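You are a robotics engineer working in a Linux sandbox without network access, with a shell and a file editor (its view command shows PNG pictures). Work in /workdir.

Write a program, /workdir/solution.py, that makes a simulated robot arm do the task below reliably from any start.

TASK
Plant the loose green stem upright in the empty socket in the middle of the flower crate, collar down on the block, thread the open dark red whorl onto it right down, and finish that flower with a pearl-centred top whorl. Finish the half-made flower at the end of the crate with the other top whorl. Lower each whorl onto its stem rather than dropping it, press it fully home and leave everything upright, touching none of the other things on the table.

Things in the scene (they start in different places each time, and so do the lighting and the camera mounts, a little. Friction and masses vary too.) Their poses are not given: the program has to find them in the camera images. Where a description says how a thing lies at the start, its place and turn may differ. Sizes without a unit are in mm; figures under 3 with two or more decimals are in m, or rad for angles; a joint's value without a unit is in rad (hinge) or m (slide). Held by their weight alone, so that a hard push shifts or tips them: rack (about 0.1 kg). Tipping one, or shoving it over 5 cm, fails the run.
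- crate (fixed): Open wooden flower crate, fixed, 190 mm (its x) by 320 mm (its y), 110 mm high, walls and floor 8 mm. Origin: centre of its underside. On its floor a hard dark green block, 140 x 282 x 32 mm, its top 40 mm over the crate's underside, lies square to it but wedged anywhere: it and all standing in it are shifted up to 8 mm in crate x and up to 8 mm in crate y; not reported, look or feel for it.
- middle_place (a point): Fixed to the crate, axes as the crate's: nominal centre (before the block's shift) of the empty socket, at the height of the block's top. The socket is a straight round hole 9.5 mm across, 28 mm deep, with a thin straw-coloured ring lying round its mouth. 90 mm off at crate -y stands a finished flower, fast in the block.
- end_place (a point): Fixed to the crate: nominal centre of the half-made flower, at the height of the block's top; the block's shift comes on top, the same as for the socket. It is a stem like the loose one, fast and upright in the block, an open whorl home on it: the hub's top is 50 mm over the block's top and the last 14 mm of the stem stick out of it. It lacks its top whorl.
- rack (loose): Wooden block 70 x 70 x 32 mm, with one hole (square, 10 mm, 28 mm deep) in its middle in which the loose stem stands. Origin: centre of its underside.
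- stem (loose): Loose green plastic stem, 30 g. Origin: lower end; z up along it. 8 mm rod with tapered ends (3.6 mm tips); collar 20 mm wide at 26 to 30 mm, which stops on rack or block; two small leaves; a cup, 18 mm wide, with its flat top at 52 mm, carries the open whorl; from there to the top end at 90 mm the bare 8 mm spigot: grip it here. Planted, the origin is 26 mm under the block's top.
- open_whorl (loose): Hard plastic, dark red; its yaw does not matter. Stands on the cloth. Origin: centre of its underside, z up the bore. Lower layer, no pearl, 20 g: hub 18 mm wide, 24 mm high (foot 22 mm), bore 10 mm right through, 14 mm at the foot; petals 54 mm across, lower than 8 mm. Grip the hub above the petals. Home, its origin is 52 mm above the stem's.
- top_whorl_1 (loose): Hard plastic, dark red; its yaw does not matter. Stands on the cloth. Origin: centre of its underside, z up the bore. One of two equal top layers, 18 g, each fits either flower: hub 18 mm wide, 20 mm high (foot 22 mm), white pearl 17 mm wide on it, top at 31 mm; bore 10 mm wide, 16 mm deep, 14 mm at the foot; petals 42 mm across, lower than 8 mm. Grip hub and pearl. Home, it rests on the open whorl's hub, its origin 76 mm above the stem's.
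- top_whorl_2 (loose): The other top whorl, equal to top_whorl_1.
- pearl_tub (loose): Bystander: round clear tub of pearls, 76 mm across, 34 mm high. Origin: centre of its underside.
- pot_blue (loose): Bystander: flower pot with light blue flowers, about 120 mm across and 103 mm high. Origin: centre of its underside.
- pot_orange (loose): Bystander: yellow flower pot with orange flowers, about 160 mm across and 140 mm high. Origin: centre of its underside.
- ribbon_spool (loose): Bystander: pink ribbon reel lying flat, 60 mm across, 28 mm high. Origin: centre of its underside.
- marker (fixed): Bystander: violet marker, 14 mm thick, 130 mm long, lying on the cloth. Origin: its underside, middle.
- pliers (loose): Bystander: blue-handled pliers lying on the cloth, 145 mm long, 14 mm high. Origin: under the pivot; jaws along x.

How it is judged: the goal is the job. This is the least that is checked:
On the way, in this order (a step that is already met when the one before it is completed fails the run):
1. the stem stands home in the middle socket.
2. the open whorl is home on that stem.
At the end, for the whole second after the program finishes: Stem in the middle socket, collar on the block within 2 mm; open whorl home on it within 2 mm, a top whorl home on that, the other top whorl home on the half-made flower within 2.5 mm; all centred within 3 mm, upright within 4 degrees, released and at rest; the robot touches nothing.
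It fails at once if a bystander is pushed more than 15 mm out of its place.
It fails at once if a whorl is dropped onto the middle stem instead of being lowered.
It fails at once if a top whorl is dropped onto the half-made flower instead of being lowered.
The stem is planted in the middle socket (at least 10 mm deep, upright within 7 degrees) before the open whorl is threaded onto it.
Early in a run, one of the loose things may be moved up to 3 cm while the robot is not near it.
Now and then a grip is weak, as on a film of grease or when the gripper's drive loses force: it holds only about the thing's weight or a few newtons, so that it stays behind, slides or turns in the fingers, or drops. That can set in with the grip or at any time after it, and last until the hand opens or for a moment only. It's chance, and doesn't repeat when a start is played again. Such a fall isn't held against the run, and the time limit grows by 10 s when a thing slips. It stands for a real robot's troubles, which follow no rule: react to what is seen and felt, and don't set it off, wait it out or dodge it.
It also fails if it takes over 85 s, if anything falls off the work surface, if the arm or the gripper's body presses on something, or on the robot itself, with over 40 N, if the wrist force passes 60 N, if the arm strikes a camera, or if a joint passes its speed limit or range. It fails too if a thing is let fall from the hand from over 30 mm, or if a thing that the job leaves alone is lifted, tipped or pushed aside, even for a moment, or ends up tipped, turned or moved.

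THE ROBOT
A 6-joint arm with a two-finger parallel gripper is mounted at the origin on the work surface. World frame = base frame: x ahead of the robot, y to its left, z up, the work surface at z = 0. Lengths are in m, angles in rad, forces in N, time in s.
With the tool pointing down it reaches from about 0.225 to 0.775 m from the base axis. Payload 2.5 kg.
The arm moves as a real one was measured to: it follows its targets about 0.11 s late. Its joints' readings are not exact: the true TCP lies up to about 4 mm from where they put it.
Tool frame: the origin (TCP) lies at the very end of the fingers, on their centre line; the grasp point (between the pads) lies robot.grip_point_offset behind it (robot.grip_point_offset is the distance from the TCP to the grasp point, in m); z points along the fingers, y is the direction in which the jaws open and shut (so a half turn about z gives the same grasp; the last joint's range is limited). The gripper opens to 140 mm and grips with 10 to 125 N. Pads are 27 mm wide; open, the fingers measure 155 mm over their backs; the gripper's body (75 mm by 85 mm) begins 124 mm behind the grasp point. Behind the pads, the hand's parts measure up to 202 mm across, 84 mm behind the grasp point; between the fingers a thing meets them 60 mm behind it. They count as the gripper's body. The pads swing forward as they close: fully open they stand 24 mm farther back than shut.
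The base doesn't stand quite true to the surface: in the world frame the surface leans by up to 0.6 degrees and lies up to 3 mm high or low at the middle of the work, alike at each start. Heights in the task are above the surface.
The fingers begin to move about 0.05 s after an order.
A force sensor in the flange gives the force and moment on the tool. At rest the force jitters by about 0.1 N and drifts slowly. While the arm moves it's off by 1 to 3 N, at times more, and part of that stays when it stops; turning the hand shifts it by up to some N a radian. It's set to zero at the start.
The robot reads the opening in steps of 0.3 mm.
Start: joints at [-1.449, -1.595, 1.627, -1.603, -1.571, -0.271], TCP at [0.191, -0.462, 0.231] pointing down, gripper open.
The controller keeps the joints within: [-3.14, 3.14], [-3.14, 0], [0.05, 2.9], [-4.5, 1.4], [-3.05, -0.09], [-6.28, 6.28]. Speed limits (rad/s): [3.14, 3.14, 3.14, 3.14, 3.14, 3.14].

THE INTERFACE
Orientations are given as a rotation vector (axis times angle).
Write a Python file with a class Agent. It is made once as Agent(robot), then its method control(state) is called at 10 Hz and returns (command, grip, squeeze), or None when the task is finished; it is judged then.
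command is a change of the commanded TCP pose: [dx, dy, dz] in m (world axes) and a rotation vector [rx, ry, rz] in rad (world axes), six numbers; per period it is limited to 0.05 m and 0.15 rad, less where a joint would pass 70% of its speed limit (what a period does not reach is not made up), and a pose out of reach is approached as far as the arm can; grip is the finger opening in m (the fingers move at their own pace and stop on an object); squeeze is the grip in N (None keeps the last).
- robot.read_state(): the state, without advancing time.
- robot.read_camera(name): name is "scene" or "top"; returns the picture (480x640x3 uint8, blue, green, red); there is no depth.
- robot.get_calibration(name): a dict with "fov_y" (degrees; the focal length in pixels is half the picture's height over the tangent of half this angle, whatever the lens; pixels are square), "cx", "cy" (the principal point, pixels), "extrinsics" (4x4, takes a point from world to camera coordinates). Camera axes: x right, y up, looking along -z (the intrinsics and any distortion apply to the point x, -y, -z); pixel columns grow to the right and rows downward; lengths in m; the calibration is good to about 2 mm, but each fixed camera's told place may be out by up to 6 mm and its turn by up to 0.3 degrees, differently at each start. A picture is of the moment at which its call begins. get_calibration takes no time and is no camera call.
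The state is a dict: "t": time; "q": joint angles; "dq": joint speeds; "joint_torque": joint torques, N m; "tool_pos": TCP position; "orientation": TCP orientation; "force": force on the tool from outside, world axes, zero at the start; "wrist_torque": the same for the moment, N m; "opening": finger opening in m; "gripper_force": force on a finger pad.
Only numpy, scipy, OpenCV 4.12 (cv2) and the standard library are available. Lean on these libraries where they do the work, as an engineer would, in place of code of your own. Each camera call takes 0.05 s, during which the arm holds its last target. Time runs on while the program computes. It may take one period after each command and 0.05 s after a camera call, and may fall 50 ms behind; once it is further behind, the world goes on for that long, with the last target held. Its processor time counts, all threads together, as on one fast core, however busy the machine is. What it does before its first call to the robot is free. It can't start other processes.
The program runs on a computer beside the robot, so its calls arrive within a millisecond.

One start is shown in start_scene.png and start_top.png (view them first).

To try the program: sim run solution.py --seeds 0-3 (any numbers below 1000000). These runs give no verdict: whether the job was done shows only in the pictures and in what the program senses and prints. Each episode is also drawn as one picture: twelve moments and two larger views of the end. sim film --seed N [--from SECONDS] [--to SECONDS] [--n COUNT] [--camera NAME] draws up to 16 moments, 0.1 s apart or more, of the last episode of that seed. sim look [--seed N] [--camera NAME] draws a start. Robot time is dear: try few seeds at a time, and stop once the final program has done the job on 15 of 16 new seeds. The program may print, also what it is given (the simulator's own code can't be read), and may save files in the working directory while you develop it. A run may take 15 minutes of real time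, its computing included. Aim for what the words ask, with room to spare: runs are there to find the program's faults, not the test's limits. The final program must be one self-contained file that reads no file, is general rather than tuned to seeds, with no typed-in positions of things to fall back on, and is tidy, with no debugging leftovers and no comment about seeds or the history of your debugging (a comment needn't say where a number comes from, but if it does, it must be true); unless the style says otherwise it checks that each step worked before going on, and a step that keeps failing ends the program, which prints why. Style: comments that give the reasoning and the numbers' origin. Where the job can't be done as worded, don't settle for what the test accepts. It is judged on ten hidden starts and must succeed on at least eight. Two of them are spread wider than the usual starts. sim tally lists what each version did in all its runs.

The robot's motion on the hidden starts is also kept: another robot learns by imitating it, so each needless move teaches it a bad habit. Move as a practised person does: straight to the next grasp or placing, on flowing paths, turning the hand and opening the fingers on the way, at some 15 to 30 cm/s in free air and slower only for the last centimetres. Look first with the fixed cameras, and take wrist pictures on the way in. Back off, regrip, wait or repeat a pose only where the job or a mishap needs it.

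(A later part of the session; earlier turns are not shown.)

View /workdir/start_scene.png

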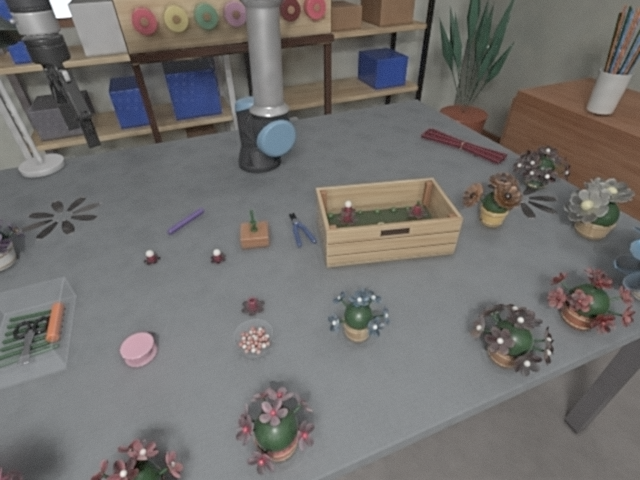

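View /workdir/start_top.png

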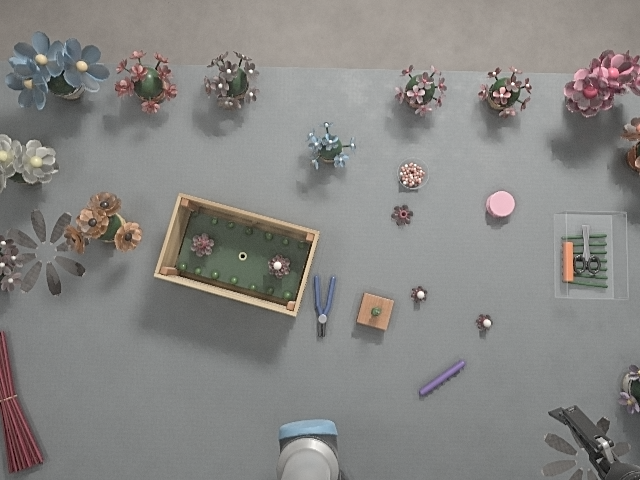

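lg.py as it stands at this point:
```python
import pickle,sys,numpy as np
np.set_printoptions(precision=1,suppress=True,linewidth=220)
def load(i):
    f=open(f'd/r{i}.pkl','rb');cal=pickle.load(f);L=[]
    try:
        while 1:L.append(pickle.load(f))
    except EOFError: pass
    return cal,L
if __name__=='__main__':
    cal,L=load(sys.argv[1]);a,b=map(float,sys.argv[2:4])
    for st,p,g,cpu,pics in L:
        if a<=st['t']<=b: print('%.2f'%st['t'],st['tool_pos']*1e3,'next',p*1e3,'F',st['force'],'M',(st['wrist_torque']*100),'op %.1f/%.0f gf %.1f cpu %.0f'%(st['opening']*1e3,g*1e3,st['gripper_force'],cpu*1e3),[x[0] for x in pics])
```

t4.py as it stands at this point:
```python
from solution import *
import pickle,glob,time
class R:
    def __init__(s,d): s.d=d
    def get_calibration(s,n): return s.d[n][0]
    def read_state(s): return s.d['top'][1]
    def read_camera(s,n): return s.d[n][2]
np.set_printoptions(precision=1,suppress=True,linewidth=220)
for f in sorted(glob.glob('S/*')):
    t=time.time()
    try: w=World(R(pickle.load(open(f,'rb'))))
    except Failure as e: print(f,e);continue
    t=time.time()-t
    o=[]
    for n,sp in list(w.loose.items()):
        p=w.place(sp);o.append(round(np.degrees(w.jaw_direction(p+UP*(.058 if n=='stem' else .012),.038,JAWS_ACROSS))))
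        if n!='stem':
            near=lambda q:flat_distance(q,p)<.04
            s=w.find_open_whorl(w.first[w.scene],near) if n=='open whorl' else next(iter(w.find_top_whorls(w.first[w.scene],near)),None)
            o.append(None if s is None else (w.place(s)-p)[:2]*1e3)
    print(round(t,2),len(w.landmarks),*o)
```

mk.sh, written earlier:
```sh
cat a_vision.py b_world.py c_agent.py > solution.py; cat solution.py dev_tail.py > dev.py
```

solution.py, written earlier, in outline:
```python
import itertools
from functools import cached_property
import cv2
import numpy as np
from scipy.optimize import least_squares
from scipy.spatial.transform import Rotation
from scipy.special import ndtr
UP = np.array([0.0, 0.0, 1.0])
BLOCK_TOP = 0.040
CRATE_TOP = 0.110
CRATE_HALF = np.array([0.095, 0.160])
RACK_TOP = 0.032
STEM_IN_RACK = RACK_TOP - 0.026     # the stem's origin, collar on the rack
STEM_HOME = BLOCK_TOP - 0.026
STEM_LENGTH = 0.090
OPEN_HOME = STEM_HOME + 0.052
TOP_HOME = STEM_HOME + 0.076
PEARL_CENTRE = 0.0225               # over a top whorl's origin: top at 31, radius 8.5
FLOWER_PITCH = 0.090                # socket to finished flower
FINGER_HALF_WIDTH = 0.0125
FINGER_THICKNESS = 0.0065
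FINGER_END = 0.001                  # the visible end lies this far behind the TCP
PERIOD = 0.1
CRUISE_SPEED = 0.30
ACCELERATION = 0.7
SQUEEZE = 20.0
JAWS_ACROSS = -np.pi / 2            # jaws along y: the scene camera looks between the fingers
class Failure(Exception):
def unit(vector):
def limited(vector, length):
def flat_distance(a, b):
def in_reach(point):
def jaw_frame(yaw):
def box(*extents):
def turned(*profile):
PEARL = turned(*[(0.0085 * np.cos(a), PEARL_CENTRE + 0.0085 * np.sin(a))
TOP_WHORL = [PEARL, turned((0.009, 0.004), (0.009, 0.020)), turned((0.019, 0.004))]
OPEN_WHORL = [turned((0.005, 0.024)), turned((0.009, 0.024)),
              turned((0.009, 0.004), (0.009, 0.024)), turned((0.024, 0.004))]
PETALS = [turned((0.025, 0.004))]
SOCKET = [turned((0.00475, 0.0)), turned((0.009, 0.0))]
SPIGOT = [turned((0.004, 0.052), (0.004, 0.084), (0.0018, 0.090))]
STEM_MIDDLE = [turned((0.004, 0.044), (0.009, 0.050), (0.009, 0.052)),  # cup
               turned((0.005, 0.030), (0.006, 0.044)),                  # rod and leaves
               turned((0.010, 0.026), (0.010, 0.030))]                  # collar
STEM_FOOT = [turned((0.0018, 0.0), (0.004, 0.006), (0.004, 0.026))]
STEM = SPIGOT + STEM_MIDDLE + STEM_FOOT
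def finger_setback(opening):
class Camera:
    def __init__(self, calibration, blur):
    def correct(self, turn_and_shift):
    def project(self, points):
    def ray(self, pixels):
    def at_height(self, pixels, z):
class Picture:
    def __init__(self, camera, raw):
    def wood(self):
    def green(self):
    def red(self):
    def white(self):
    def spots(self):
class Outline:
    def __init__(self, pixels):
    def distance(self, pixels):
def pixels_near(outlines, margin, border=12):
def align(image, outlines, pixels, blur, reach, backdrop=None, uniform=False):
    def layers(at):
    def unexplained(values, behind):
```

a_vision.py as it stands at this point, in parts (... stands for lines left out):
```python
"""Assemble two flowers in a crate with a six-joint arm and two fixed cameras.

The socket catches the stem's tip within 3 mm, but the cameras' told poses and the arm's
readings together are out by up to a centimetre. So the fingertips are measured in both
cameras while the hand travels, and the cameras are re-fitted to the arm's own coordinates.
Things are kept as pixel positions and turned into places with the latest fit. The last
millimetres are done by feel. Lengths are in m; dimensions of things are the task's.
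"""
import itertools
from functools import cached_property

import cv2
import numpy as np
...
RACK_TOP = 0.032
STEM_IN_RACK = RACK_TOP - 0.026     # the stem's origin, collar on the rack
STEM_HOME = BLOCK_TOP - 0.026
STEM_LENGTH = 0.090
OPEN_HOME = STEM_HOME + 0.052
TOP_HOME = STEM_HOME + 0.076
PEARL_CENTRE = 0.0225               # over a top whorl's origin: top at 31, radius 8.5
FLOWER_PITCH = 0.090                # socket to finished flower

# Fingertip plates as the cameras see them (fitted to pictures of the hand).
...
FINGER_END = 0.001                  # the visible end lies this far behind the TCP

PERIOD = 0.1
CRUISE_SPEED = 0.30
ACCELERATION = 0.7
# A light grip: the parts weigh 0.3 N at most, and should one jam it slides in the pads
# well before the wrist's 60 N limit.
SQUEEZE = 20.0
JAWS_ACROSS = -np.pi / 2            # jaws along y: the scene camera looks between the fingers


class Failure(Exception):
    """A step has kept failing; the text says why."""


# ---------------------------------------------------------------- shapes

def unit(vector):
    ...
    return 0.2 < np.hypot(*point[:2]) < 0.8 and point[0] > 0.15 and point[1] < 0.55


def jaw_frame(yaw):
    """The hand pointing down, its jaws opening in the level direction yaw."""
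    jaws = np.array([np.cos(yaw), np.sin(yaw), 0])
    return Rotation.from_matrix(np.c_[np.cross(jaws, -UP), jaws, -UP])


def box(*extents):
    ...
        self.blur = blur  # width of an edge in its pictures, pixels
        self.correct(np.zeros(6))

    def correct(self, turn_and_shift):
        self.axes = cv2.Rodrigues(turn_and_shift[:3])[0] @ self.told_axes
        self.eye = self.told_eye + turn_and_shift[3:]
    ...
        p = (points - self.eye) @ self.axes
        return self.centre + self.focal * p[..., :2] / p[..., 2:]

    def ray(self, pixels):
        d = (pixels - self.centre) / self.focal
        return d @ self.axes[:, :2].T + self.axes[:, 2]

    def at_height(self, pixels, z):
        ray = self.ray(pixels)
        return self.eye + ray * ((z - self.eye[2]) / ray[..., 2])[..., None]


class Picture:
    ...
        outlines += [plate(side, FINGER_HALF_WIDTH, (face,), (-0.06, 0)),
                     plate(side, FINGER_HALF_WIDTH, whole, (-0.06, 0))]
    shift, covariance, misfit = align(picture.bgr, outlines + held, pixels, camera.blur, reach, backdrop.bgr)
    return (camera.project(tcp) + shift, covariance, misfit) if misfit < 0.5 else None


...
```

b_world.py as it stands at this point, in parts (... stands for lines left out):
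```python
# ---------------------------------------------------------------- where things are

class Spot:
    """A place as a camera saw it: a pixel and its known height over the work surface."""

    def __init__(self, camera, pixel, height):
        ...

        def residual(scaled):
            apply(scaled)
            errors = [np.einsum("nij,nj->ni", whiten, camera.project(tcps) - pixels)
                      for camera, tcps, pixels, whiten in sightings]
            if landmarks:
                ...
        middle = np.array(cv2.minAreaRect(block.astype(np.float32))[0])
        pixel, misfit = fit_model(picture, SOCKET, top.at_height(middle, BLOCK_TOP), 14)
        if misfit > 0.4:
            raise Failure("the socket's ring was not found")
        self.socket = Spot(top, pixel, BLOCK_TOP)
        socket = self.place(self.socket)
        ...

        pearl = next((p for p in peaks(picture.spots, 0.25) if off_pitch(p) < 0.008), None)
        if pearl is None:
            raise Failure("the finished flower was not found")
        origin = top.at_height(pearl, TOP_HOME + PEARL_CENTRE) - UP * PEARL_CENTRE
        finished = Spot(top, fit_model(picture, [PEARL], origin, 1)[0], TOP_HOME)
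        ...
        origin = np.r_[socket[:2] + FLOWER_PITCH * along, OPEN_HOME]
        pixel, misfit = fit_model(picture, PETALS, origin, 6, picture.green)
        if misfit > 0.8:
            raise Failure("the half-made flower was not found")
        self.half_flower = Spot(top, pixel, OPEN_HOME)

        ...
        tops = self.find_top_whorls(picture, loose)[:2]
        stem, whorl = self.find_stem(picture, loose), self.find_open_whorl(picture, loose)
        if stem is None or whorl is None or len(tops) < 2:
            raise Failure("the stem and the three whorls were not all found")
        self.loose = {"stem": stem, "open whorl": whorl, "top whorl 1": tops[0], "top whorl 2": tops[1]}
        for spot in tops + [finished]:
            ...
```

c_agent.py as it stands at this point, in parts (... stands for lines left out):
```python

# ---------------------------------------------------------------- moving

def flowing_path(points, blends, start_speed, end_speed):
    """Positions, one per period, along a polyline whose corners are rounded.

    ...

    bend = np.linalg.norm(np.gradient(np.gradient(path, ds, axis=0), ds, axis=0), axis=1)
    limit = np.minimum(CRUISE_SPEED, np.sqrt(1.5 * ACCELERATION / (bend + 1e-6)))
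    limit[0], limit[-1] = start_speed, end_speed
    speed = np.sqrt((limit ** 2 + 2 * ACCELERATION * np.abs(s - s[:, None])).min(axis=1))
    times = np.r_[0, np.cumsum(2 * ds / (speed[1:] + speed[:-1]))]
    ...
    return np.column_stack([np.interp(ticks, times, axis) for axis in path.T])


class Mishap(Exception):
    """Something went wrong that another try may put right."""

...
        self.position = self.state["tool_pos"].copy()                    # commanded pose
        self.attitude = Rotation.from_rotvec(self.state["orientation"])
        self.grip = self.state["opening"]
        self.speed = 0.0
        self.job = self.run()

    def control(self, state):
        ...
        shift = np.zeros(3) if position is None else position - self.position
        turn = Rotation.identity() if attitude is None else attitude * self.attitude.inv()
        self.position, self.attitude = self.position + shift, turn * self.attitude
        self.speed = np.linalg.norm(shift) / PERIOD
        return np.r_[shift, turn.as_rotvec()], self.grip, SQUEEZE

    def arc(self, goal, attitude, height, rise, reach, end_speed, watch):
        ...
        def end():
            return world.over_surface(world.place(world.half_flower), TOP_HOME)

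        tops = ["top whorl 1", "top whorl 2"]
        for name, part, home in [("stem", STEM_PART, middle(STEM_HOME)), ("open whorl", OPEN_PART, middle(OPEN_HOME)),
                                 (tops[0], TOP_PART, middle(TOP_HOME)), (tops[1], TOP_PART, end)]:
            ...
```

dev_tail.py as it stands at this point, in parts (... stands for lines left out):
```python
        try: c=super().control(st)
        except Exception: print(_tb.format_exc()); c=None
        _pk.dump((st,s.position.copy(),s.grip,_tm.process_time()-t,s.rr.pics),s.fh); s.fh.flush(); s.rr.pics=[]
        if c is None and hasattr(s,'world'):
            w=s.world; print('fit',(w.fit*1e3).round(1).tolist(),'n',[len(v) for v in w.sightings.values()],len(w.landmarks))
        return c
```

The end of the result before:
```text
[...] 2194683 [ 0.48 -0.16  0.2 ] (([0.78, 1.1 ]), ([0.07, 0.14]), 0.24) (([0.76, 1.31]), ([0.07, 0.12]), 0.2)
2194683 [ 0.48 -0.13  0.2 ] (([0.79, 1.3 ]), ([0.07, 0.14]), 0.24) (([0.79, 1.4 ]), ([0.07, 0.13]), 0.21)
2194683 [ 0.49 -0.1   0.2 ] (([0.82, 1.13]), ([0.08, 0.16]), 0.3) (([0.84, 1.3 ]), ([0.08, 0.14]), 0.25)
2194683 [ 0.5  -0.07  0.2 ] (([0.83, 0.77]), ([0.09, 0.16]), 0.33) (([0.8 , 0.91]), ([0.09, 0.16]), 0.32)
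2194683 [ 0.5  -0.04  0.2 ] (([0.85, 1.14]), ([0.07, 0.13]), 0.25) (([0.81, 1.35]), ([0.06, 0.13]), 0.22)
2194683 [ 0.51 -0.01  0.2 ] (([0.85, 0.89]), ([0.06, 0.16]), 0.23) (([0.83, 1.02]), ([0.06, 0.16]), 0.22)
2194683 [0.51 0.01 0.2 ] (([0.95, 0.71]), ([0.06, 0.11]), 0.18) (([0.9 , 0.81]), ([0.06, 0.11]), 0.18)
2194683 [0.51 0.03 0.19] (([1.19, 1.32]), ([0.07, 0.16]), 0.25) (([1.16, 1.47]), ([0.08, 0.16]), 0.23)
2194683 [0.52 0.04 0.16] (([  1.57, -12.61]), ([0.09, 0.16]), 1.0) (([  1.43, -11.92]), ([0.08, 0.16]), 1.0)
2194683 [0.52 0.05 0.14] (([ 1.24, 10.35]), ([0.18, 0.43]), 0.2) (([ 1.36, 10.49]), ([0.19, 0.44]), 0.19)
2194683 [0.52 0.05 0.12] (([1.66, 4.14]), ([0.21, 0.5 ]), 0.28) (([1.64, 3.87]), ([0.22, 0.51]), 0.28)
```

```bash
cd /workdir; python3 - <<'E'
s=open('a_vision.py').read()
s=s.replace("return (camera.project(tcp) + shift, covariance, misfit) if misfit < 0.5 else None","return (camera.project(tcp) + shift, covariance) if misfit < 0.2 else None")
a=s.index('The socket catches');b=s.index('"""\nimport')
s=s[:a]+'''The socket catches the stem's tip within 3 mm, but the cameras' told poses and the arm's
readings together are out by up to a centimetre. So, while the hand fetches and carries the
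stem, the scene camera is fitted to the arm by sighting the fingertips, and the top camera is
tied to the scene camera by the pearls that both see. Things are kept as pixels and turned into
places with the latest fit. The last millimetres are done by feel.

Lengths are in m, in the arm's own coordinates. The things' dimensions are the task's.
'''+s[b:]
s=s.replace("import itertools\n","import itertools\nfrom collections import deque, namedtuple\n")
s=s.replace("FLOWER_PITCH = 0.090                # socket to finished flower","""FLOWER_TOP = TOP_HOME + 0.031       # the highest thing the hand has to cross
FLOWER_PITCH = 0.090                # socket to finished flower
PETAL_RADIUS = 0.027""")
s=s.replace("""CRUISE_SPEED = 0.30
ACCELERATION = 0.7
""","""CRUISE_SPEED = 0.30
ACCELERATION = 0.7
CONTACT_FORCE = 6.0                 # twice the force sensor's usual error in motion
""")
s=s.replace('''def jaw_frame(yaw):
    """The hand pointing down, its jaws opening in the level direction yaw."""
    jaws = np.array([np.cos(yaw), np.sin(yaw), 0])
    return Rotation.from_matrix(np.c_[np.cross(jaws, -UP), jaws, -UP])
''','''def surface(points):
    """Height of the work surface under points. Its lean against the base is alike at each
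    start; this plane fits fingertip touches at seven places to about 0.5 mm."""
    return 0.00045 - 0.0053 * (points[..., 0] - 0.5) - 0.0024 * points[..., 1]


def over_surface(point, height):
    return np.r_[point[:2], surface(point) + height]


def heading(angle):
    return np.array([np.cos(angle), np.sin(angle), 0.0])


def hand_frame(yaw, lean=0.0):
    """The hand with its jaws opening in the level direction yaw. It points down, or leans
    about the jaw axis with its body towards heading(yaw - 90 degrees)."""
    jaws = heading(yaw)
    return Rotation.from_matrix(np.c_[np.cross(jaws, -UP), jaws, -UP]) * Rotation.from_rotvec([0, lean, 0])


def lying_stem_frame(angle):
    """A stem lying with its spigot towards heading(angle). It rests on its 20 mm collar and its
    18 mm cup, so it slopes down to the spigot by 2.5 degrees."""
    return Rotation.from_euler("yz", [np.radians(92.5), angle])
''')
s=s.replace("STEM_LENGTH = 0.090\n","STEM_LYING = 0.011                  # the stem's origin when it lies on collar and cup\n")
s=s.replace('''    def correct(self, turn_and_shift):''','''    def correct(self, turn_and_shift):''')
s=s.replace('''    def ray(self, pixels):
        d = (pixels - self.centre) / self.focal
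        return d @ self.axes[:, :2].T + self.axes[:, 2]

    def at_height(self, pixels, z):
        ray = self.ray(pixels)
        return self.eye + ray * ((z - self.eye[2]) / ray[..., 2])[..., None]
''','''    def locate(self, pixels, height):
        """Where the pixels' rays are the given height over the work surface."""
        rays = (pixels - self.centre) / self.focal @ self.axes[:, :2].T + self.axes[:, 2]
        fall = rays[..., 2] - (surface(self.eye + rays) - surface(self.eye))
        return self.eye + rays * ((height + surface(self.eye) - self.eye[2]) / fall)[..., None]
''')
s=s.replace('''    """A step has kept failing; the text says why."""
''','''    """The job cannot go on; the text says why."""


class Mishap(Exception):
    """Something went wrong that another try may put right."""
''')
s=s.replace("# ---------------------------------------------------------------- shapes","# ---------------------------------------------------------------- geometry")
open('a_vision.py','w').write(s)
E
cat > b_world.py <<'E'


# ---------------------------------------------------------------- where things are

class Spot(namedtuple("Spot", "camera pixel height")):
    """A place as a camera saw it: a pixel and its known height over the work surface."""

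    @property
    def place(self):
        return self.camera.locate(self.pixel, self.height)


class World:
    """The two cameras and what they have seen."""

    # Expected error of a camera's turn (rad) and shift (m) about each axis: a little under the
    # task's bounds of 0.3 degrees and 6 mm, to which the arm's own error adds.
    CAMERA_ERROR = 0.004

    def __init__(self, robot):
        self.robot = robot
        self.top = Camera(robot.get_calibration("top"), blur=0.55)
        self.scene = Camera(robot.get_calibration("scene"), blur=0.9)
        self.fit = np.zeros(12)  # both cameras' corrections, in units of CAMERA_ERROR
        self.sightings = []      # TCP, its scene pixel, weight matrix
        self.landmarks = []      # top pixel, height, scene pixel
        self.start = robot.read_state()["tool_pos"]
        self.first_top, self.backdrop = self.picture(self.top), self.picture(self.scene)
        self.overview = self.first_top  # the latest top picture without the arm in the way
        self.find_crate()
        self.find_loose_things()

    def picture(self, camera):
        return Picture(camera, self.robot.read_camera("top" if camera is self.top else "scene"))

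    # -- fitting the cameras to the arm

    def sight_fingers(self, picture, state, held=()):
        """Measure the fingertips in a scene picture taken in this state, and re-fit."""
        if np.linalg.norm(state["tool_pos"] - self.start) < 0.06:
            return  # the hand itself is in the backdrop here
        reach = 3 if len(self.sightings) >= 3 else 8  # 8 pixels are 2 cm, more than all errors together
        seen = fit_fingers(picture, self.backdrop, state, reach, held)
        if seen is not None:
            # Neighbouring pixels share their noise, and shading shifts a sighting by some 0.2 pixels.
            spread = np.linalg.cholesky(4 * seen[1] + 0.2 ** 2 * np.eye(2))
            self.sightings.append((state["tool_pos"], seen[0], np.linalg.inv(spread)))
            self.refit()

    def add_landmark(self, model, spot):
        """Tie the cameras together by a bright thing that the top one has seen."""
        reach = 3 if self.landmarks else 9
        pixel, misfit = fit_model(self.backdrop, model, spot.place, reach, self.backdrop.white)
        if misfit < 0.35:
            self.landmarks.append((spot.pixel, spot.height, pixel))
            self.refit()

    def refit(self):
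        """The camera poses that best explain the fingertip sightings and the landmarks."""
        sightings, landmarks = ([np.array(column) for column in zip(*rows)]
                                for rows in (self.sightings, self.landmarks))

        def apply(fit):
            self.fit = fit
            self.top.correct(fit[:6] * self.CAMERA_ERROR)
            self.scene.correct(fit[6:] * self.CAMERA_ERROR)

        def residual(fit):
            apply(fit)
            errors = []
            if sightings:
                tcps, pixels, weights = sightings
                errors.append(np.einsum("nij,nj->ni", weights, self.scene.project(tcps) - pixels))
            if landmarks:
                from_top, heights, pixels = landmarks
                errors.append((self.scene.project(self.top.locate(from_top, heights)) - pixels) / 0.2)
            errors = np.concatenate(errors).ravel()
            # Beyond about two sigma a measurement's pull stops growing: a glint can spoil one.
            return np.r_[fit, errors / (1 + (errors / 2) ** 2) ** 0.25]

        apply(least_squares(residual, self.fit, method="lm", ftol=1e-3, max_nfev=100).x)

    # -- the first look

    def find_crate(self):
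        picture, top = self.first_top, self.top
        # The block is by far the largest green patch, and the socket is at its middle.
        green = (smooth(picture.green, 1) > 0.05).astype(np.uint8)
        _, labels, stats, _ = cv2.connectedComponentsWithStats(green)
        block = np.argwhere(labels == 1 + np.argmax(stats[1:, cv2.CC_STAT_AREA]))[:, ::-1]
        middle = np.array(cv2.minAreaRect(block.astype(np.float32))[0])
        pixel, misfit = fit_model(picture, SOCKET, top.locate(middle, BLOCK_TOP), 14)
        if misfit > 0.4:
            raise Failure("the socket's ring was not found")
        self.socket = Spot(top, pixel, BLOCK_TOP)
        socket = self.socket.place

        pearls = top.locate(peaks(picture.spots, 0.25), TOP_HOME + PEARL_CENTRE)
        pearl = next((p for p in pearls if abs(flat_distance(p, socket) - FLOWER_PITCH) < 0.008), None)
        if pearl is None:
            raise Failure("the finished flower was not found")
        self.finished_flower = Spot(top, fit_model(picture, [PEARL], pearl - UP * PEARL_CENTRE, 1)[0], TOP_HOME)
        along = unit((socket - self.finished_flower.place)[:2])
        self.crate_axes = np.array([[along[1], -along[0]], along])

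        # The half-made flower stands opposite the finished one: a not-green disc on the block.
        origin = over_surface(socket[:2] + FLOWER_PITCH * along, OPEN_HOME)
        pixel, misfit = fit_model(picture, PETALS, origin, 6, picture.green)
        if misfit > 0.8:
            raise Failure("the half-made flower was not found")
        self.half_flower = Spot(top, pixel, OPEN_HOME)

    def find_loose_things(self):
        def outside(point):
            return in_reach(point) and self.crate_distance(point) > 0

        stem, whorl, tops = (list(itertools.islice(find(self.first_top, outside), count)) for find, count in
                             ((self.stems, 1), (self.open_whorls, 1), (self.top_whorls, 2)))
        if len(stem + whorl + tops) < 4:
            raise Failure("the stem and the three whorls were not all found")
        self.loose = dict(zip(("stem", "open whorl", "top whorl 1", "top whorl 2"), stem + whorl + tops))
        self.rack = stem[0]
        for spot in tops + [self.finished_flower]:
            self.add_landmark([PEARL], spot)
        self.add_landmark(SOCKET, self.socket)  # often hidden by the crate's wall

    # -- finders: each yields the upright things whose place is wanted, clearest first

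    def stems(self, picture, wanted, height=STEM_IN_RACK):
        """From above the stem is green ringed by wood, and the rack's outline gives the sharpest
        measure. From the side it is a green rod."""
        camera = picture.camera
        for pixel in peaks(smooth(picture.green, 1.5), 0.04):
            origin = camera.locate(pixel, height + 0.04) - UP * 0.04
            if not wanted(origin):
                continue
            if camera is self.scene:
                pixel, misfit = fit_model(picture, SPIGOT + STEM_MIDDLE, origin, 4, np.maximum(picture.green, 0),
                                          margin=3, uniform=True)
                if misfit < 0.65:
                    yield Spot(camera, pixel, height)
            elif np.mean(around(picture.wood, pixel, 9, 12) > 0.05) > 0.8:
                # A square's edge directions all agree once their angles are multiplied by four.
                gx, gy = (around(cv2.Sobel(picture.wood, -1, *d), pixel, 11, 21) for d in ((1, 0), (0, 1)))
                angle = np.angle(np.sum((gx + 1j * gy) ** 4)) / 4
                edge = camera.locate(pixel + heading(angle)[:2], height + 0.04) - origin
                turn = Rotation.from_rotvec(UP * np.arctan2(edge[1], edge[0]))
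                rack = turn.apply(box((-0.035, 0.035), (-0.035, 0.035), (-height, RACK_TOP - height)))
                pixel, misfit = fit_model(picture, SPIGOT + STEM_MIDDLE + [rack], origin, 3, picture.wood, margin=3)
                if misfit < 0.3:
                    yield Spot(camera, pixel, height)

    def open_whorls(self, picture, wanted, height=0.0):
        """A dark red patch without a pearl, with the bore in its middle."""
        camera = picture.camera
        for pixel in peaks(smooth(picture.red, 3), 0.12):
            origin = camera.locate(pixel, height + 0.012) - UP * 0.012
            if wanted(origin) and around(picture.spots, pixel, 0, 6).max() < 0.2:
                pixel, misfit = fit_model(picture, OPEN_WHORL, origin, 3)
                if misfit < (0.8 if camera is self.top else 0.4):  # from above the petals glint
                    yield Spot(camera, pixel, height)

    def top_whorls(self, picture, wanted, height=0.0):
        """A solid white spot with dark red next to it, and no tub of other pearls round it."""
        camera = picture.camera
        for pixel in peaks(picture.spots, 0.22):
            origin = camera.locate(pixel, height + PEARL_CENTRE) - UP * PEARL_CENTRE
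            if (wanted(origin) and around(picture.red, pixel, 4, 8).mean() > 0.015
                    and around(picture.white, pixel, 0, 1).min() > 1.25 * around(picture.grey, pixel, 6, 8).mean()):
                pixel, misfit = fit_model(picture, [PEARL], origin, 1, picture.white)
                if misfit < 0.35:
                    yield Spot(camera, pixel, height)

    def find(self, name, picture, near, radius, height):
        finder = {"stem": self.stems, "open whorl": self.open_whorls}.get(name, self.top_whorls)
        return next(finder(picture, lambda point: flat_distance(point, near) < radius, height), None)

    def look_again(self, name, picture):
        """Follow a loose thing that may have been moved by up to 3 cm. True if it was seen."""
        old = self.loose[name]
        new = self.find(name, picture, old.place, 0.04, old.height)
        # The first clear view from above stands unless the thing has plainly moved. The scene
        # camera looks along x, so it is least sure in that direction.
        tolerance = [0.002, 0.002] if picture.camera is self.top else [0.008, 0.004]
        if new is not None and (np.abs(new.place - old.place)[:2] > tolerance).any():
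            self.loose[name] = new
        return new is not None

    def stem_slide(self, picture, origin):
        """How far the carried stem hangs below the given origin; 0 unless it plainly does."""
        pixel = self.scene.project(origin + UP * 0.015)
        if around(self.backdrop.green, pixel, 0, 20).max() > 0.12:
            return 0.0  # green against green
        seen, misfit = fit_model(picture, STEM_MIDDLE + STEM_FOOT, origin - UP * 0.01, 6,
                                 np.maximum(picture.green, 0), margin=3, uniform=True)
        down = (self.scene.project(origin - UP * 0.01) - self.scene.project(origin)) / 0.01
        slide = (seen - self.scene.project(origin)) @ down / (down @ down)
        return slide if misfit < 0.3 and slide > 0.005 else 0.0

    def pearl_is_home(self, picture, home):
        """A pearl 3 mm too high shows in the scene camera about 4 mm out of place."""
        spot = self.find("top whorl", picture, home, 0.01, TOP_HOME)
        return spot is not None and flat_distance(spot.place, home) < 0.004

    # -- after a fall

    def is_home(self, name, home):
        """Whether the overview shows that a thing has slid home by itself."""
        picture = self.overview
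        if name == "stem":  # its collar hides the ring
            return around(picture.white, self.socket.pixel, 2, 4).mean() < 0.6 * around(
                self.first_top.white, self.socket.pixel, 2, 4).mean()
        if name == "open whorl":
            pixel, misfit = fit_model(picture, PETALS, home, 4, picture.green)
            return misfit < 0.7 and flat_distance(self.top.locate(pixel, OPEN_HOME), home) < 0.003
        return self.pearl_is_home(self.picture(self.scene), home)

    def floor_at(self, point):
        if self.crate_distance(point) < 0:
            return BLOCK_TOP
        return RACK_TOP if flat_distance(point, self.rack.place) < 0.035 else 0.0

    def find_fallen(self, name, fell_at):
        """Find a thing standing upright in the overview, as near as may be to where it was lost."""
        taken = [spot.place for other, spot in self.loose.items() if other != name]
        taken += [spot.place for spot in (self.socket, self.finished_flower, self.half_flower)]
        if name == "stem":
            found = list(self.stems(self.overview, in_reach))
        else:
            finder, found = self.open_whorls if name == "open whorl" else self.top_whorls, []
            for floor in (0.0, RACK_TOP, BLOCK_TOP):
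                found += finder(self.overview, lambda point: in_reach(point) and self.floor_at(point) == floor
                                and min(flat_distance(point, other) for other in taken) > 0.012, floor)
        return min(found, key=lambda spot: flat_distance(spot.place, fell_at), default=None)

    def find_lying_stem(self):
        """Origin and heading of the stem lying in the overview: a streak of new green."""
        picture = self.overview
        fresh = np.maximum(picture.green - np.maximum(self.first_top.green, 0), 0)
        count, labels, stats, centres = cv2.connectedComponentsWithStats((smooth(fresh, 1.5) > 0.04).astype(np.uint8))
        patches = [k for k in range(1, count) if in_reach(self.top.locate(centres[k], 0.0))]
        if not patches:
            return None
        pixels = np.argwhere(labels == max(patches, key=lambda k: stats[k, cv2.CC_STAT_AREA]))[:, ::-1]
        height = self.floor_at(self.top.locate(pixels.mean(axis=0), 0.02)) + STEM_LYING
        points = self.top.locate(pixels, height)
        middle = points.mean(axis=0)
        axis = np.linalg.svd(points - middle, full_matrices=False)[2][0]
        if np.ptp(points @ axis) < 0.06:
            return None
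        # Collar and cup lie nearer the lower end: the heading that fits better tells the ends apart.
        fits = []
        for angle in np.arctan2(axis[1], axis[0]) + np.radians([-4, -2, 0, 2, 4, 176, 178, 180, 182, 184]):
            model = [lying_stem_frame(angle).apply(part) for part in STEM]
            pixel, misfit = fit_model(picture, model, middle - 0.043 * heading(angle), 5, fresh, margin=4, uniform=True)
            fits.append((misfit, angle, pixel))
        misfit, angle, pixel = min(fits, key=lambda fit: fit[0])
        return (self.top.locate(pixel, height), angle) if misfit < 0.6 else None

    # -- room for the hand

    def crate_distance(self, points):
        """Level distance from the crate's outside, negative within. Good to the block's 8 mm shift."""
        local = (points[..., :2] - self.socket.place[:2]) @ self.crate_axes.T
        return (np.abs(local) - CRATE_HALF).max(axis=-1)

    def clutter(self):
        """Points on whatever is not grey cloth in the overview."""
        coloured = (np.ptp(self.overview.bgr, axis=2) > 0.2) | (self.overview.grey < 0.4)
        return self.top.locate(np.argwhere(coloured)[:, ::-1], 0.02)

    def obstacles_near(self, tcp, ignore):
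        """Points that the fingers could meet on their way down to tcp, but for those within ignore."""
        if self.crate_distance(tcp) < 0:
            rim = turned((PETAL_RADIUS, 0))
            return np.vstack([rim + spot.place for spot in (self.finished_flower, self.half_flower)])
        points = self.clutter() if tcp[2] < RACK_TOP + 0.01 else np.empty((0, 3))
        distance = np.linalg.norm((points - tcp)[:, :2], axis=1)
        return points[(distance > ignore) & (distance < 0.06)]

    def room(self, tcp, yaw, opening, obstacles):
        """Least gap between the upright hand and the crate's walls or the obstacles."""
        axes = hand_frame(yaw).as_matrix()[:2, :2]
        # The hand widens above the tips; this is its size at the height of the crate's rim.
        half_length = opening / 2 + np.interp(CRATE_TOP - tcp[2], [0.03, 0.05, 0.10], [0.012, 0.030, 0.045])
        wall = self.crate_distance(tcp[:2] + box((-0.02, 0.02), (-half_length, half_length)) @ axes.T)
        to_wall = wall.min() if self.crate_distance(tcp) > 0 else -wall.max() - 0.008
        gaps = np.abs((obstacles - tcp)[:, :2] @ axes) - [FINGER_HALF_WIDTH, opening / 2 + FINGER_THICKNESS]
        return min(to_wall - 0.008, gaps.max(axis=1).min(initial=1))

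    def jaw_direction(self, tcp, opening):
        """The direction nearest JAWS_ACROSS that leaves the hand 8 mm of room, or else the most."""
        obstacles = self.obstacles_near(tcp, PETAL_RADIUS + 0.002)
        return min(JAWS_ACROSS + np.radians(np.arange(-90, 91, 10)),
                   key=lambda yaw: abs(yaw - JAWS_ACROSS) - 500 * min(self.room(tcp, yaw, opening, obstacles), 0.008))

    def free_place(self):
        """The emptiest cloth at a handy reach, with room on its -y side for the hand to lean."""
        clutter = self.clutter()[::5, :2]
        places = box(np.arange(0.32, 0.58, 0.02), np.arange(-0.34, -0.08, 0.02))
        places = places[self.crate_distance(places) > 0.08]
        gaps = [min(np.linalg.norm(clutter - place - [0, dy], axis=1).min() for dy in (0.04, 0, -0.05))
                for place in places]
        return over_surface(places[np.argmax(gaps)], 0.0)
E
python3 - <<'E'
s=open('/workdir/c_agent.py').read()
s=s[:s.index('class Mishap')]+'''# How a kind of thing is handled: its width at the grip, the fingertips' height over its origin
# (4 to 6 mm clear of the cup or the petals), its own height, and how far it goes from first
# touch to home.
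Part = namedtuple("Part", "width grip_height height travel")
STEM_PART = Part(width=0.008, grip_height=0.058, height=0.090, travel=0.026)
OPEN_PART = Part(width=0.018, grip_height=0.012, height=0.024, travel=0.038)
TOP_PART = Part(width=0.018, grip_height=0.012, height=0.031, travel=0.014)
JAW_PLAY = 0.020                    # the jaws open this much wider than the thing
TRAVEL_HEIGHT = FLOWER_TOP + 0.025  # of the lowest point carried

# Where to try after a miss (x, y). Steps of 3.5 mm leave no gap for the socket's 3 mm catch,
# and x comes first because the scene camera measures y best.
SEARCH = 0.0035 * np.array([(1, 0), (-1, 0), (-0.5, 0.9), (0.5, 0.9), (0.5, -0.9), (-0.5, -0.9), (-2, 0), (2, 0),
                            (1.5, 0.9), (-1.5, 0.9), (-1.5, -0.9), (1.5, -0.9), (3, 0), (-3, 0)])


class Agent:
    """The job is written as generators that yield one command per period."""

    def __init__(self, robot):
        self.robot = robot
        self.state = robot.read_state()
        self.position = self.state["tool_pos"].copy()  # as commanded, like the angles
        jaws = Rotation.from_rotvec(self.state["orientation"]).apply([0, 1, 0])
        self.angles = np.array([np.arctan2(jaws[1], jaws[0]), 0.0])  # yaw and lean, see hand_frame
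        self.grip = self.state["opening"]
        self.speed = 0.0
        self.recent_forces = deque(maxlen=9)
        self.held_width = None  # the opening read on the thing in hand
        self.in_hand = None     # gives that thing's origin in the hand's frame
        self.slide = 0.0        # how far it has slid down since
        self.world = None
        self.job = self.run()

    def control(self, state):
        self.state = state
        self.recent_forces.append(state["force"])
        try:
            return next(self.job, None)
        except Failure as failure:
            print("Stopped:", failure)
            return None

    # -- motions

    def step(self, position=None, angles=None):
        """The command that takes the commanded pose to a new one, or towards it if the turn is large."""
        shift = np.zeros(3) if position is None else position - self.position
        before = hand_frame(*self.angles)
        if angles is not None:
            self.angles = self.angles + limited(angles - self.angles, 0.13)  # the controller allows 0.15
        self.position = self.position + shift
        self.speed = np.linalg.norm(shift) / PERIOD
        return np.r_[shift, (hand_frame(*self.angles) * before.inv()).as_rotvec()], self.grip, SQUEEZE

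    def line(self, goal):
        for point in flowing_path([self.position, goal], [], 0, 0):
            yield self.step(point)

    def arc(self, goal, angles, height, rise, end_speed=0.0, watch=lambda to_go: None):
        """Up, across at the given height and down to goal(), turning the hand on the way.

        The first rise metres are straight up, and the last 2 cm straight down. goal is asked
        anew each period, and watch(level distance still to go) is called after each.
        """
        start, end = self.position, goal()
        span = flat_distance(start, end)
        height = max(height, end[2])

        def blend(point):
            # A rounded corner has made 7/8 of its height at 40% of its length, so 1.5 times the
            # free distance to the wall is safe. In the crate the next flower is 63 mm off.
            wall = self.world.crate_distance(point)
            free = wall - 0.035 if wall > 0 else 0.035
            return min(max(1.5 * free, 0.015), span / 2)

        points = [start, np.r_[start[:2], height], np.r_[end[:2], height], end]
        blends = [(max(height - start[2] - rise, 0), blend(start)), (blend(end), max(height - end[2] - 0.02, 0))]
        if start[2] >= height:
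            points, blends = points[:1] + points[2:], blends[1:]
        path = flowing_path(points, blends, 0.0, end_speed)
        # The hand turns while it goes across, and waits above the descent if it has not finished.
        first, correction = self.angles, np.zeros(3)
        for point in path:
            to_go = flat_distance(point, end)
            share = np.clip(1 - (to_go - 0.1 * span) / (0.9 * span), 0, 1) if span > 0.05 else float(
                point[2] >= min(height, start[2] + rise) or self.angles is not first)
            while to_go < 0.01 + 0.1 * span and share == 1 and np.abs(angles - self.angles).max() > 0.3:
                yield self.step(angles=angles)
            correction += limited(min(2 * share, 1) * (goal() - end) - correction, 0.008)
            yield self.step(point + correction, first + share * (angles - first) if share else None)
            watch(to_go)

    def feel_down(self, lowest, watch=lambda: None):
        """Creep down to a height or to a touch, and say whether there was one.

        Contact is stiff, about 20 N/mm, so 1.2 mm a period is as fast as is safe.
        """
        zero = np.median(self.recent_forces, axis=0)
        while self.state["force"][2] - zero[2] < CONTACT_FORCE / 2:
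            if self.position[2] <= lowest:
                return False
            yield self.step(np.r_[self.position[:2], max(self.position[2] - 0.0012, lowest)])
            watch()
        yield self.step(np.r_[self.position[:2], self.state["tool_pos"][2] + 0.0005])
        return True

    # -- the job

    def run(self):
        world = self.world = World(self.robot)

        def home(spot, height):
            return lambda: over_surface(spot.place, height)

        middle, end = home(world.socket, TOP_HOME), home(world.half_flower, TOP_HOME)
        yield from self.assemble("stem", STEM_PART, home(world.socket, STEM_HOME))
        yield from self.assemble("open whorl", OPEN_PART, home(world.socket, OPEN_HOME))
        yield from self.assemble("top whorl 1", TOP_PART, middle)
        yield from self.assemble("top whorl 2", TOP_PART, end)
        yield from self.line(np.r_[self.position[:2], TRAVEL_HEIGHT + 0.01])
        yield self.step()
        # A pearl at the right height shows that everything under it is home too.
        picture = world.picture(world.scene)
        if not (world.pearl_is_home(picture, middle()) and world.pearl_is_home(picture, end())):
            raise Failure("the last look does not show both pearls home")

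    def assemble(self, name, part, home):
        """Bring one thing home, with up to five tries."""
        take = self.pick(name, part)
        for _ in range(5):
            try:
                yield from take
                yield from self.carry(part, home)
                yield from self.insert(part, home)
                yield from self.release(name, part)
                return
            except Mishap as mishap:
                print(f"{self.state['t']:.1f} s, {name}: {mishap}")
                take = yield from self.recover(name, part, home)
                if take is None:
                    del self.world.loose[name]
                    return
        raise Failure(f"the {name} could not be put home in five tries")

    def pick(self, name, part):
        """Fetch an upright thing, looking once more on the way in case it has been moved."""
        world = self.world
        self.grip = part.width + JAW_PLAY
        calibrating = not world.sightings
        looks = [(0.22, world.top), (0.07, world.scene)] if calibrating else [(0.12, world.scene)]

        def goal():
            return world.loose[name].place + UP * part.grip_height

        def watch(to_go):
            if looks and to_go < looks[0][0]:
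                world.look_again(name, world.picture(looks.pop(0)[1]))
            elif calibrating and to_go > 0.005:
                state = self.robot.read_state()
                world.sight_fingers(world.picture(world.scene), state)

        near = flat_distance(self.position, goal()) < 0.045
        height = self.position[2] if near else TRAVEL_HEIGHT + 0.015
        if near:
            looks.clear()  # a second try: it has just been looked at
        angles = np.array([world.jaw_direction(goal(), self.grip), 0.0])
        if world.overview is world.first_top or near:
            yield from self.arc(goal, angles, height, FLOWER_TOP + 0.005 - self.position[2], watch=watch)
        else:  # after a fall it may stand on something or close to something
            yield from self.arc(lambda: goal() + UP * (part.height - part.grip_height + 0.002), angles, height,
                                FLOWER_TOP + 0.005 - self.position[2], watch=watch)
            yield from self.feel_down(goal()[2])
        if len(world.sightings) < 2 or not world.landmarks:
            raise Failure("the cameras could not be fitted to the arm")
        yield from self.close_on(part, lambda: world.loose[name].place)

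    def close_on(self, part, origin):
        """Grip the thing whose origin is at origin(), and check the grip."""
        self.grip = 0.0
        for _ in range(2):
            yield self.step()
        if self.state["opening"] > part.width:
            yield self.step()
        # The pads give: a good grip reads 1 to 2.5 mm less than the thing's width.
        if not part.width - 0.004 < self.state["opening"] < part.width + 0.001:
            raise Mishap("the fingers did not close on it")
        self.held_width, self.slide = self.state["opening"], 0.0
        tcp, hand = self.position, hand_frame(*self.angles)
        # The jaws have centred it in their own direction, the hand's y.
        self.in_hand = lambda: hand.inv().apply(origin() - tcp) * [1, 0, 1]

    def load(self, angles=None):
        """From the TCP to the held thing's origin."""
        return hand_frame(*(self.angles if angles is None else angles)).apply(self.in_hand()) - UP * self.slide

    def check_held(self):
        if self.state["opening"] < self.held_width - 0.003:
            self.held_width = None
            raise Mishap("it slipped out of the fingers")

    def carry(self, part, home):
        """Bring the held thing to 4 mm above its first touch."""
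        world, start = self.world, self.position
        from_rest = self.angles[1] == 0
        # A leaning hand enters the crate with its body towards the arm's base.
        angles = self.angles if from_rest else np.array([JAWS_ACROSS * np.sign(self.angles[1]), self.angles[1]])

        def goal():
            return home() - self.load(angles) + UP * (part.travel + 0.004)

        def watch(to_go):
            self.check_held()
            # Within its first 2 cm a failing grip can still be given up without harm.
            if from_rest and self.state["gripper_force"] < 0.6 * SQUEEZE and np.linalg.norm(
                    self.state["tool_pos"] - start) < 0.018:
                self.held_width = None
                raise Mishap("the grip went weak")
            if part is STEM_PART and from_rest and self.position[2] > 0.14:
                state, picture = self.robot.read_state(), world.picture(world.scene)
                self.slide += world.stem_slide(picture, state["tool_pos"] + self.load())
                if not self.slide:
                    origin = state["tool_pos"] + self.load()
                    world.sight_fingers(picture, state, [p + origin for p in STEM_MIDDLE + STEM_FOOT])

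        # 30 mm straight up free the stem from the rack and a whorl from its neighbours.
        yield from self.arc(goal, angles, TRAVEL_HEIGHT - self.load(angles)[2], 0.030, 0.03, watch)

    def insert(self, part, home):
        """Press the held thing home, searching round the aim if it lands on top instead."""
        seated = home() - self.load()
        zero = np.median(self.recent_forces, axis=0)
        # Contact this far above home means it is not in. The stem's allowance covers its sliding
        # up in the fingers as far as the cup.
        missed = part.travel - (0.010 if part is STEM_PART else 0.003)
        for offset in [None, *SEARCH]:
            if offset is not None:
                yield self.step(self.position + UP * 0.002)
                yield self.step(np.r_[seated[:2] + offset, self.position[2] + 0.001])
                yield self.step()
            yield from self.press(part, seated[2], zero)
            if self.state["tool_pos"][2] - seated[2] < missed:
                return
        raise Mishap("it would not go in")

    def press(self, part, seated, zero):
        """Go down until the force builds up, giving way sideways as the tapers guide the thing."""
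        while True:
            self.check_held()
            force = self.state["force"] - zero
            if force[2] > CONTACT_FORCE:
                self.position_after_press()
                return
            to_go = self.position[2] - seated
            if to_go < -0.010:  # more than the fingers can slide before they meet cup or petals
                raise Mishap("nothing was felt under it")
            # Slowly where a touch is due: at the mouth and at home.
            down = 0.001 if to_go < 0.002 else 0.002 if to_go < 0.006 or to_go > part.travel - 0.003 else 0.004
            side = force * [1, 1, 0]
            give = limited(unit(side) * max(np.linalg.norm(side) - 1.2, 0) * 0.0002, 0.0008)  # 0.2 mm/N
            yield self.step(self.position + give - UP * down)

    def release(self, name, part):
        """Open, and use the moment's rest to see whether the other things are where they were."""
        self.grip, self.held_width = part.width + JAW_PLAY, None
        yield self.step(np.r_[self.position[:2], self.state["tool_pos"][2]])
        del self.world.loose[name]
        if self.world.loose:
            self.world.look_again(next(iter(self.world.loose)), self.world.picture(self.world.top))

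    # -- mishaps

    def recover(self, name, part, home):
        """Find the thing again. Returns the motion that takes it up, or None if it is home."""
        world = self.world
        if self.held_width is not None:
            yield from self.put_down(world.free_place(), self.angles, part.grip_height)
        self.grip = part.width + JAW_PLAY
        lost_at, was = self.position, world.loose[name].place
        if flat_distance(lost_at, was) < 0.03 and self.angles[1] == 0:
            # Most often it has stayed behind: stop just above it and look from the side.
            yield self.step()
            yield from self.line(np.r_[lost_at[:2], max(was[2] + part.height + 0.012, lost_at[2])])
            yield self.step()
            if world.look_again(name, world.picture(world.scene)):
                return self.pick(name, part)

        # Clear the top camera's view, as at the start.
        yield self.step()
        yield from self.arc(lambda: world.start, np.array([JAWS_ACROSS, 0.0]), TRAVEL_HEIGHT + 0.015,
                            FLOWER_TOP + 0.005 - self.position[2])
        yield self.step()
        world.overview = world.picture(world.top)
        lying = world.find_lying_stem() if part is STEM_PART else None
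        if lying is not None:
            return self.pick_lying_stem(*lying)
        if world.is_home(name, home()):
            return None
        spot = world.find_fallen(name, lost_at)
        if spot is None:
            raise Failure(f"the {name} has fallen over or out of sight")
        world.loose[name] = spot
        return self.pick(name, part)

    def put_down(self, place, angles, hang):
        """Set the held thing, which reaches hang below the TCP, down by feel with the TCP over place."""
        yield from self.arc(lambda: place + UP * (hang + 0.012), angles, TRAVEL_HEIGHT + hang,
                            FLOWER_TOP + hang - self.position[2], watch=lambda to_go: self.check_held())
        yield from self.feel_down(place[2] + max(hang - 0.008, 0.001))
        self.grip, self.held_width = self.held_width + JAW_PLAY, None
        yield self.step()

    def pick_lying_stem(self, origin, angle):
        """Lay a fallen stem on free cloth, take it with the hand leaning, and swing it upright.

        Where it fell there is seldom room to lean, and it may be propped up on something.
        """
        world = self.world
        self.grip = STEM_PART.width + 0.014
        yaw = (angle + np.pi / 2) % np.pi - np.pi  # square to the stem, within a quarter turn of JAWS_ACROSS
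        floor = origin[2] - STEM_LYING

        def room(along):
            tcp = np.r_[(origin + along * heading(angle))[:2], floor]
            return min(world.room(tcp, yaw, self.grip, world.obstacles_near(tcp, 1.0)), 0.008)

        along = max((0.070, 0.011), key=room)  # the 27 mm pads fit on the spigot or below the collar
        above = np.r_[(origin + along * heading(angle))[:2], floor + 0.030]
        yield from self.arc(lambda: above, np.array([yaw, 0.0]), TRAVEL_HEIGHT + 0.015, 0.0)
        yield from self.feel_down(floor + 0.002)
        yield from self.close_on(STEM_PART, lambda: origin)

        # Lay it with the spigot towards -y, jaws along x.
        spigot_side = np.sign(np.cos(angle - (yaw - np.pi / 2)))  # +1: where a positive lean puts the body
        yaw, angle = (0.0 if spigot_side > 0 else -np.pi), -np.pi / 2
        place = world.free_place()
        yield from self.put_down(place + (along - 0.045) * heading(angle), np.array([yaw, 0.0]), 0.003)
        origin = over_surface(place - 0.045 * heading(angle), STEM_LYING)

        # At 50 degrees of lean a pad's low corner is 10.3 mm under the TCP. With that corner
        # 2 mm off the cloth the pads hold 14 mm of the spigot, and clear the cup.
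        lean = np.radians(50) * spigot_side
        tcp = over_surface(origin + 0.063 * heading(angle), 0.0123)
        yield from self.line(self.position + UP * 0.030)
        yield from self.swing(tcp + UP * 0.018, np.array([yaw, lean]))
        yield from self.feel_down(tcp[2])
        yield from self.close_on(STEM_PART, lambda: origin)
        yield from self.line(self.position + UP * 0.030)
        yield from self.swing(self.position + UP * 0.120, np.array([yaw, lean - np.radians(92.5) * spigot_side]))
        self.check_held()

    def swing(self, goal, angles):
        """Shift and turn together, easing in and out, at the pace that the turn allows."""
        start, first = self.position, self.angles
        count = int(np.linalg.norm(angles - first) / 0.08) + 4
        for share in (1 - np.cos(np.linspace(0, np.pi, count + 1)[1:])) / 2:
            yield self.step(start + share * (goal - start), first + share * (angles - first))
'''
s=s.replace("                self.position_after_press()\n","")
s=s.replace("""                yield self.step(self.position + UP * 0.002)
""","""                yield self.step(np.r_[self.position[:2], self.state["tool_pos"][2] + 0.002])
""")
s=s.replace("        self.speed = 0.0\n","").replace("        self.speed = np.linalg.norm(shift) / PERIOD\n","")
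s=s.replace("def flowing_path(points, blends, start_speed, end_speed):","def flowing_path(points, blends=(), end_speed=0.0):").replace("= start_speed, end_speed","= 0.0, end_speed").replace("goal], [], 0, 0)","goal])").replace("blends, 0.0, end_speed)","blends, end_speed)")
open('/workdir/c_agent.py','w').write(s)
s=open('/workdir/dev_tail.py').read()
s=s[:s.index("        if c is None and")]+'''        if c is None and s.world:
            w=s.world; print('n',len(w.sightings),len(w.landmarks),'end %.1f'%st['t'])
        return c
    def press(s,part,seated,zero):
        p0=s.position.copy()
        yield from super().press(part,seated,zero)
        print('  press %.1f'%s.state['t'],(np.r_[(s.position-p0)[:2],s.state['tool_pos'][2]-seated]*1e3).round(1),(s.state['force']-zero).round(1),'slide %.1f'%(s.slide*1e3),'yaw %.0f'%np.degrees(s.angles[0]))
_la=World.look_again
def _la2(w,n,p):
    o=w.loose[n];r=_la(w,n,p)
    if w.loose[n] is not o: print('  moved',n,'top' if p.camera is w.top else 'scene',((w.loose[n].place-o.place)*1e3).round(1))
    if not r and p.camera is w.scene: print('  unseen',n)
    return r
World.look_again=_la2
'''
open('/workdir/dev_tail.py','w').write(s)
E
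sh mk.sh; cat > t4.py <<'E'
from solution import *
import pickle,glob,time,re
from lg import load
class R:
    def __init__(s,d): s.d=d
    def get_calibration(s,n): return s.d[n][0]
    def read_state(s): return s.d['top'][1]
    def read_camera(s,n): return s.d[n][2]
np.set_printoptions(precision=1,suppress=True,linewidth=220)
if __name__=='__main__':
  for f in sorted(glob.glob('S/*')):
    t=time.time()
    try: w=World(R(pickle.load(open(f,'rb'))))
    except Failure as e: print(f,e);continue
    t=time.time()-t
    o=[]
    for n,sp in list(w.loose.items()):
        p=sp.place;o.append(round(np.degrees(w.jaw_direction(p+UP*(.058 if n=='stem' else .012),.038))))
        s=w.find(n,w.backdrop,p,.04,sp.height)
        o.append(None if s is None else (s.place-p)[:2]*1e3)
    print(round(t,2),len(w.landmarks),*o,w.pearl_is_home(w.backdrop,w.finished_flower.place),w.free_place()*100)
  for i in '2202928 2202875 2202946 2202939 2204360 2204396'.split():
    cal,L=load(i);P=[p for l in L for p in l[4]]
    w=World(R({p[0]:(cal[p[0]],p[1],p[2]) for p in P[:2]}));w.overview=Picture(w.top,P[-2][2])
    ly=w.find_lying_stem();print(i,ly and (w.top.project(ly[0]),np.degrees(ly[1]).round()),w.is_home('stem',None),w.is_home('open whorl',over_surface(w.socket.place,OPEN_HOME)),w.find_fallen('stem',w.start) is not None)
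    w.loose={}
    for f in (w.open_whorls,w.top_whorls): print('    ',[(s.pixel-[190,150])*2.5 for s in f(w.overview,in_reach)])
    if ly: print('    stem foot',(w.top.project(ly[0])-[190,150])*2.5)
E
python3 t4.py
```

```text
0.38 3 -90 [-1.9  0.4] -90 [1.2 0.4] -90 [ 0.4 -0. ] -90 [-0.5 -0. ] True [ 56. -10.   0.]
0.32 4 -90 [-2.5 -0.6] -90 [ 0.5 -0.2] -90 [0.5 0.2] -90 [-0.2 -0.2] True [ 38.  -16.    0.1]
0.21 3 -90 [-3.1  1. ] -90 [2.8 0.4] -90 [ 0.3 -0.2] -90 [-0.1  0.2] True [ 56.  -34.    0.1]
0.18 4 -90 [-2.1 -0.2] -110 [0.7 0.1] -90 [ 0.5 -0.1] -90 [-0.3 -0. ] True [ 38.  -12.    0.1]
0.24 3 -90 [-34.7  -0.5] -90 [0.5 0.3] -90 [-0.3 -0. ] -90 [-0.  -0.1] True [ 54.  -34.    0.1]
0.19 3 -90 [-1.8  0.7] -90 [-0.1  0.1] -90 [ 0.8 -0.1] -90 [-0.3 -0.1] True [ 32.  -16.    0.2]
0.16 3 -90 [-1.9 -0.3] -90 [ 2.  -0.6] -90 [0.3 0.1] -90 [-0.2 -0.1] True [ 34.  -18.    0.2]
0.23 4 -90 [-2.5 -0.3] -90 [-0.7 -1.4] -90 [ 0.5 -0.2] -90 [0. 0.] True [ 34.  -16.    0.2]
0.19 3 -90 [-1.8  0.1] -90 [ 2.8 -0. ] -90 [-0.5 -0. ] -90 [0.5 0.2] True [ 34.  -10.    0.2]
0.19 4 -90 [-3.2  0.7] -90 [1.9 0. ] -90 [-0.  -0.1] -90 [-0.  -0.1] True [ 34.  -18.    0.2]
0.26 4 -90 [-5.9 -0. ] -90 [ 1.4 -1.1] -90 [ 0.4 -0. ] -90 [-0.5 -0.2] True [ 32.  -16.    0.2]
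0.25 4 -90 [-2.1  0.1] -90 [ 2.4 -1. ] -90 [ 0.3 -0.1] -90 [-0.1 -0.1] True [ 46.  -22.    0.1]
0.23 4 -90 [-1.5 -0.8] -90 [ 1.3 -1. ] -90 [-0.1  0.1] -90 [ 0.1 -0.3] True [ 34.  -16.    0.2]
0.2 4 -90 [-1.5  1.4] -90 [ 2.7 -0.6] -30 [0.1 0.3] -90 [ 0.1 -0.4] True [ 32.  -12.    0.2]
0.2 4 -90 [-3.   0.3] -90 [0.9 0.3] -90 [0.3 0.1] -90 [-0.2 -0.1] True [ 32.  -12.    0.2]
0.21 3 -90 [-3.9  0.2] -90 [ 8.1 -0.9] -90 [ 0.1 -0.2] -90 [-0.3  0.1] True [ 32.  -14.    0.2]
0.32 3 -90 [-31.2   3. ] -90 [ 0.9 -0.4] -90 [0.3 0. ] -90 [-0.4 -0.2] True [ 34.  -16.    0.2]
0.32 3 -90 [-1.1  0.4] -120 [ 0.5 -1. ] -90 [-0.  -0.4] -90 [0.1 0.3] True [ 48.  -26.    0.1]
0.34 4 -90 [-3.8 -0. ] -90 [1.7 0.7] -90 [-0.4  0. ] -90 [ 0.5 -0.3] True [ 34.  -16.    0.2]
0.25 4 -90 [-0.5 -0.3] -40 [ 1.4 -0.5] -90 [0.3 0.1] -90 [-0.  -0.1] True [ 32.  -10.    0.2]
0.21 3 -90 [-2.3 -0.2] -100 [ 0.5 -0.8] -90 [0.7 0.2] -90 [-0.3 -0.2] True [ 56.  -30.    0.1]
0.19 3 -90 [-2.3  0.8] -90 [ 0.2 -0.7] -90 [-0.3 -0.1] -90 [0.3 0.1] True [ 32.  -12.    0.2]
0.41 4 -90 [-4.3 -0.5] -90 [ 1.4 -1.3] -90 [ 0.1 -0. ] -90 [-0.1 -0.3] True [ 32.  -16.    0.2]
0.21 4 -90 [-4.1 -0.6] -90 [1.4 0.2] -90 [ 0.3 -0. ] -90 [-0.1 -0. ] True [ 44.  -24.    0.1]
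2202928 None False False False
     [array([551. , 269.8])]
     [array([366.5, 153.5]), array([457.1, 167.8]), array([382.2, 365.5])]
2202875 None False False True
     [array([432. , 237.5]), array([542.4, 124.3])]
     [array([274.4, 153.5]), array([575.2, 372.6])]
2202946 (array([328.7, 259.4]), np.float64(310.0)) False False False
     [array([559.4, 431.6]), array([ -2.9, 190.2])]
     [array([191.7, 201.4]), array([638.9, 250.8]), array([540.9, 238. ])]
    stem foot [346.8 273.5]
2202939 None True False False
     [array([536.1, 273.1]), array([172.8, 144.2])]
     [array([368.2, 170.9]), array([848.3, 365.8]), array([456.5, 332.2])]
2204360 None False False True
     [array([548.5, 271.5])]
     [array([359. , 200.5]), array([673.1, 431.4])]
2204396 None False False False
     [array([533.4, 167.9])]
     [array([284.3, 101.3]), array([526.3, 332.1]), array([524. , 128.2])]
```

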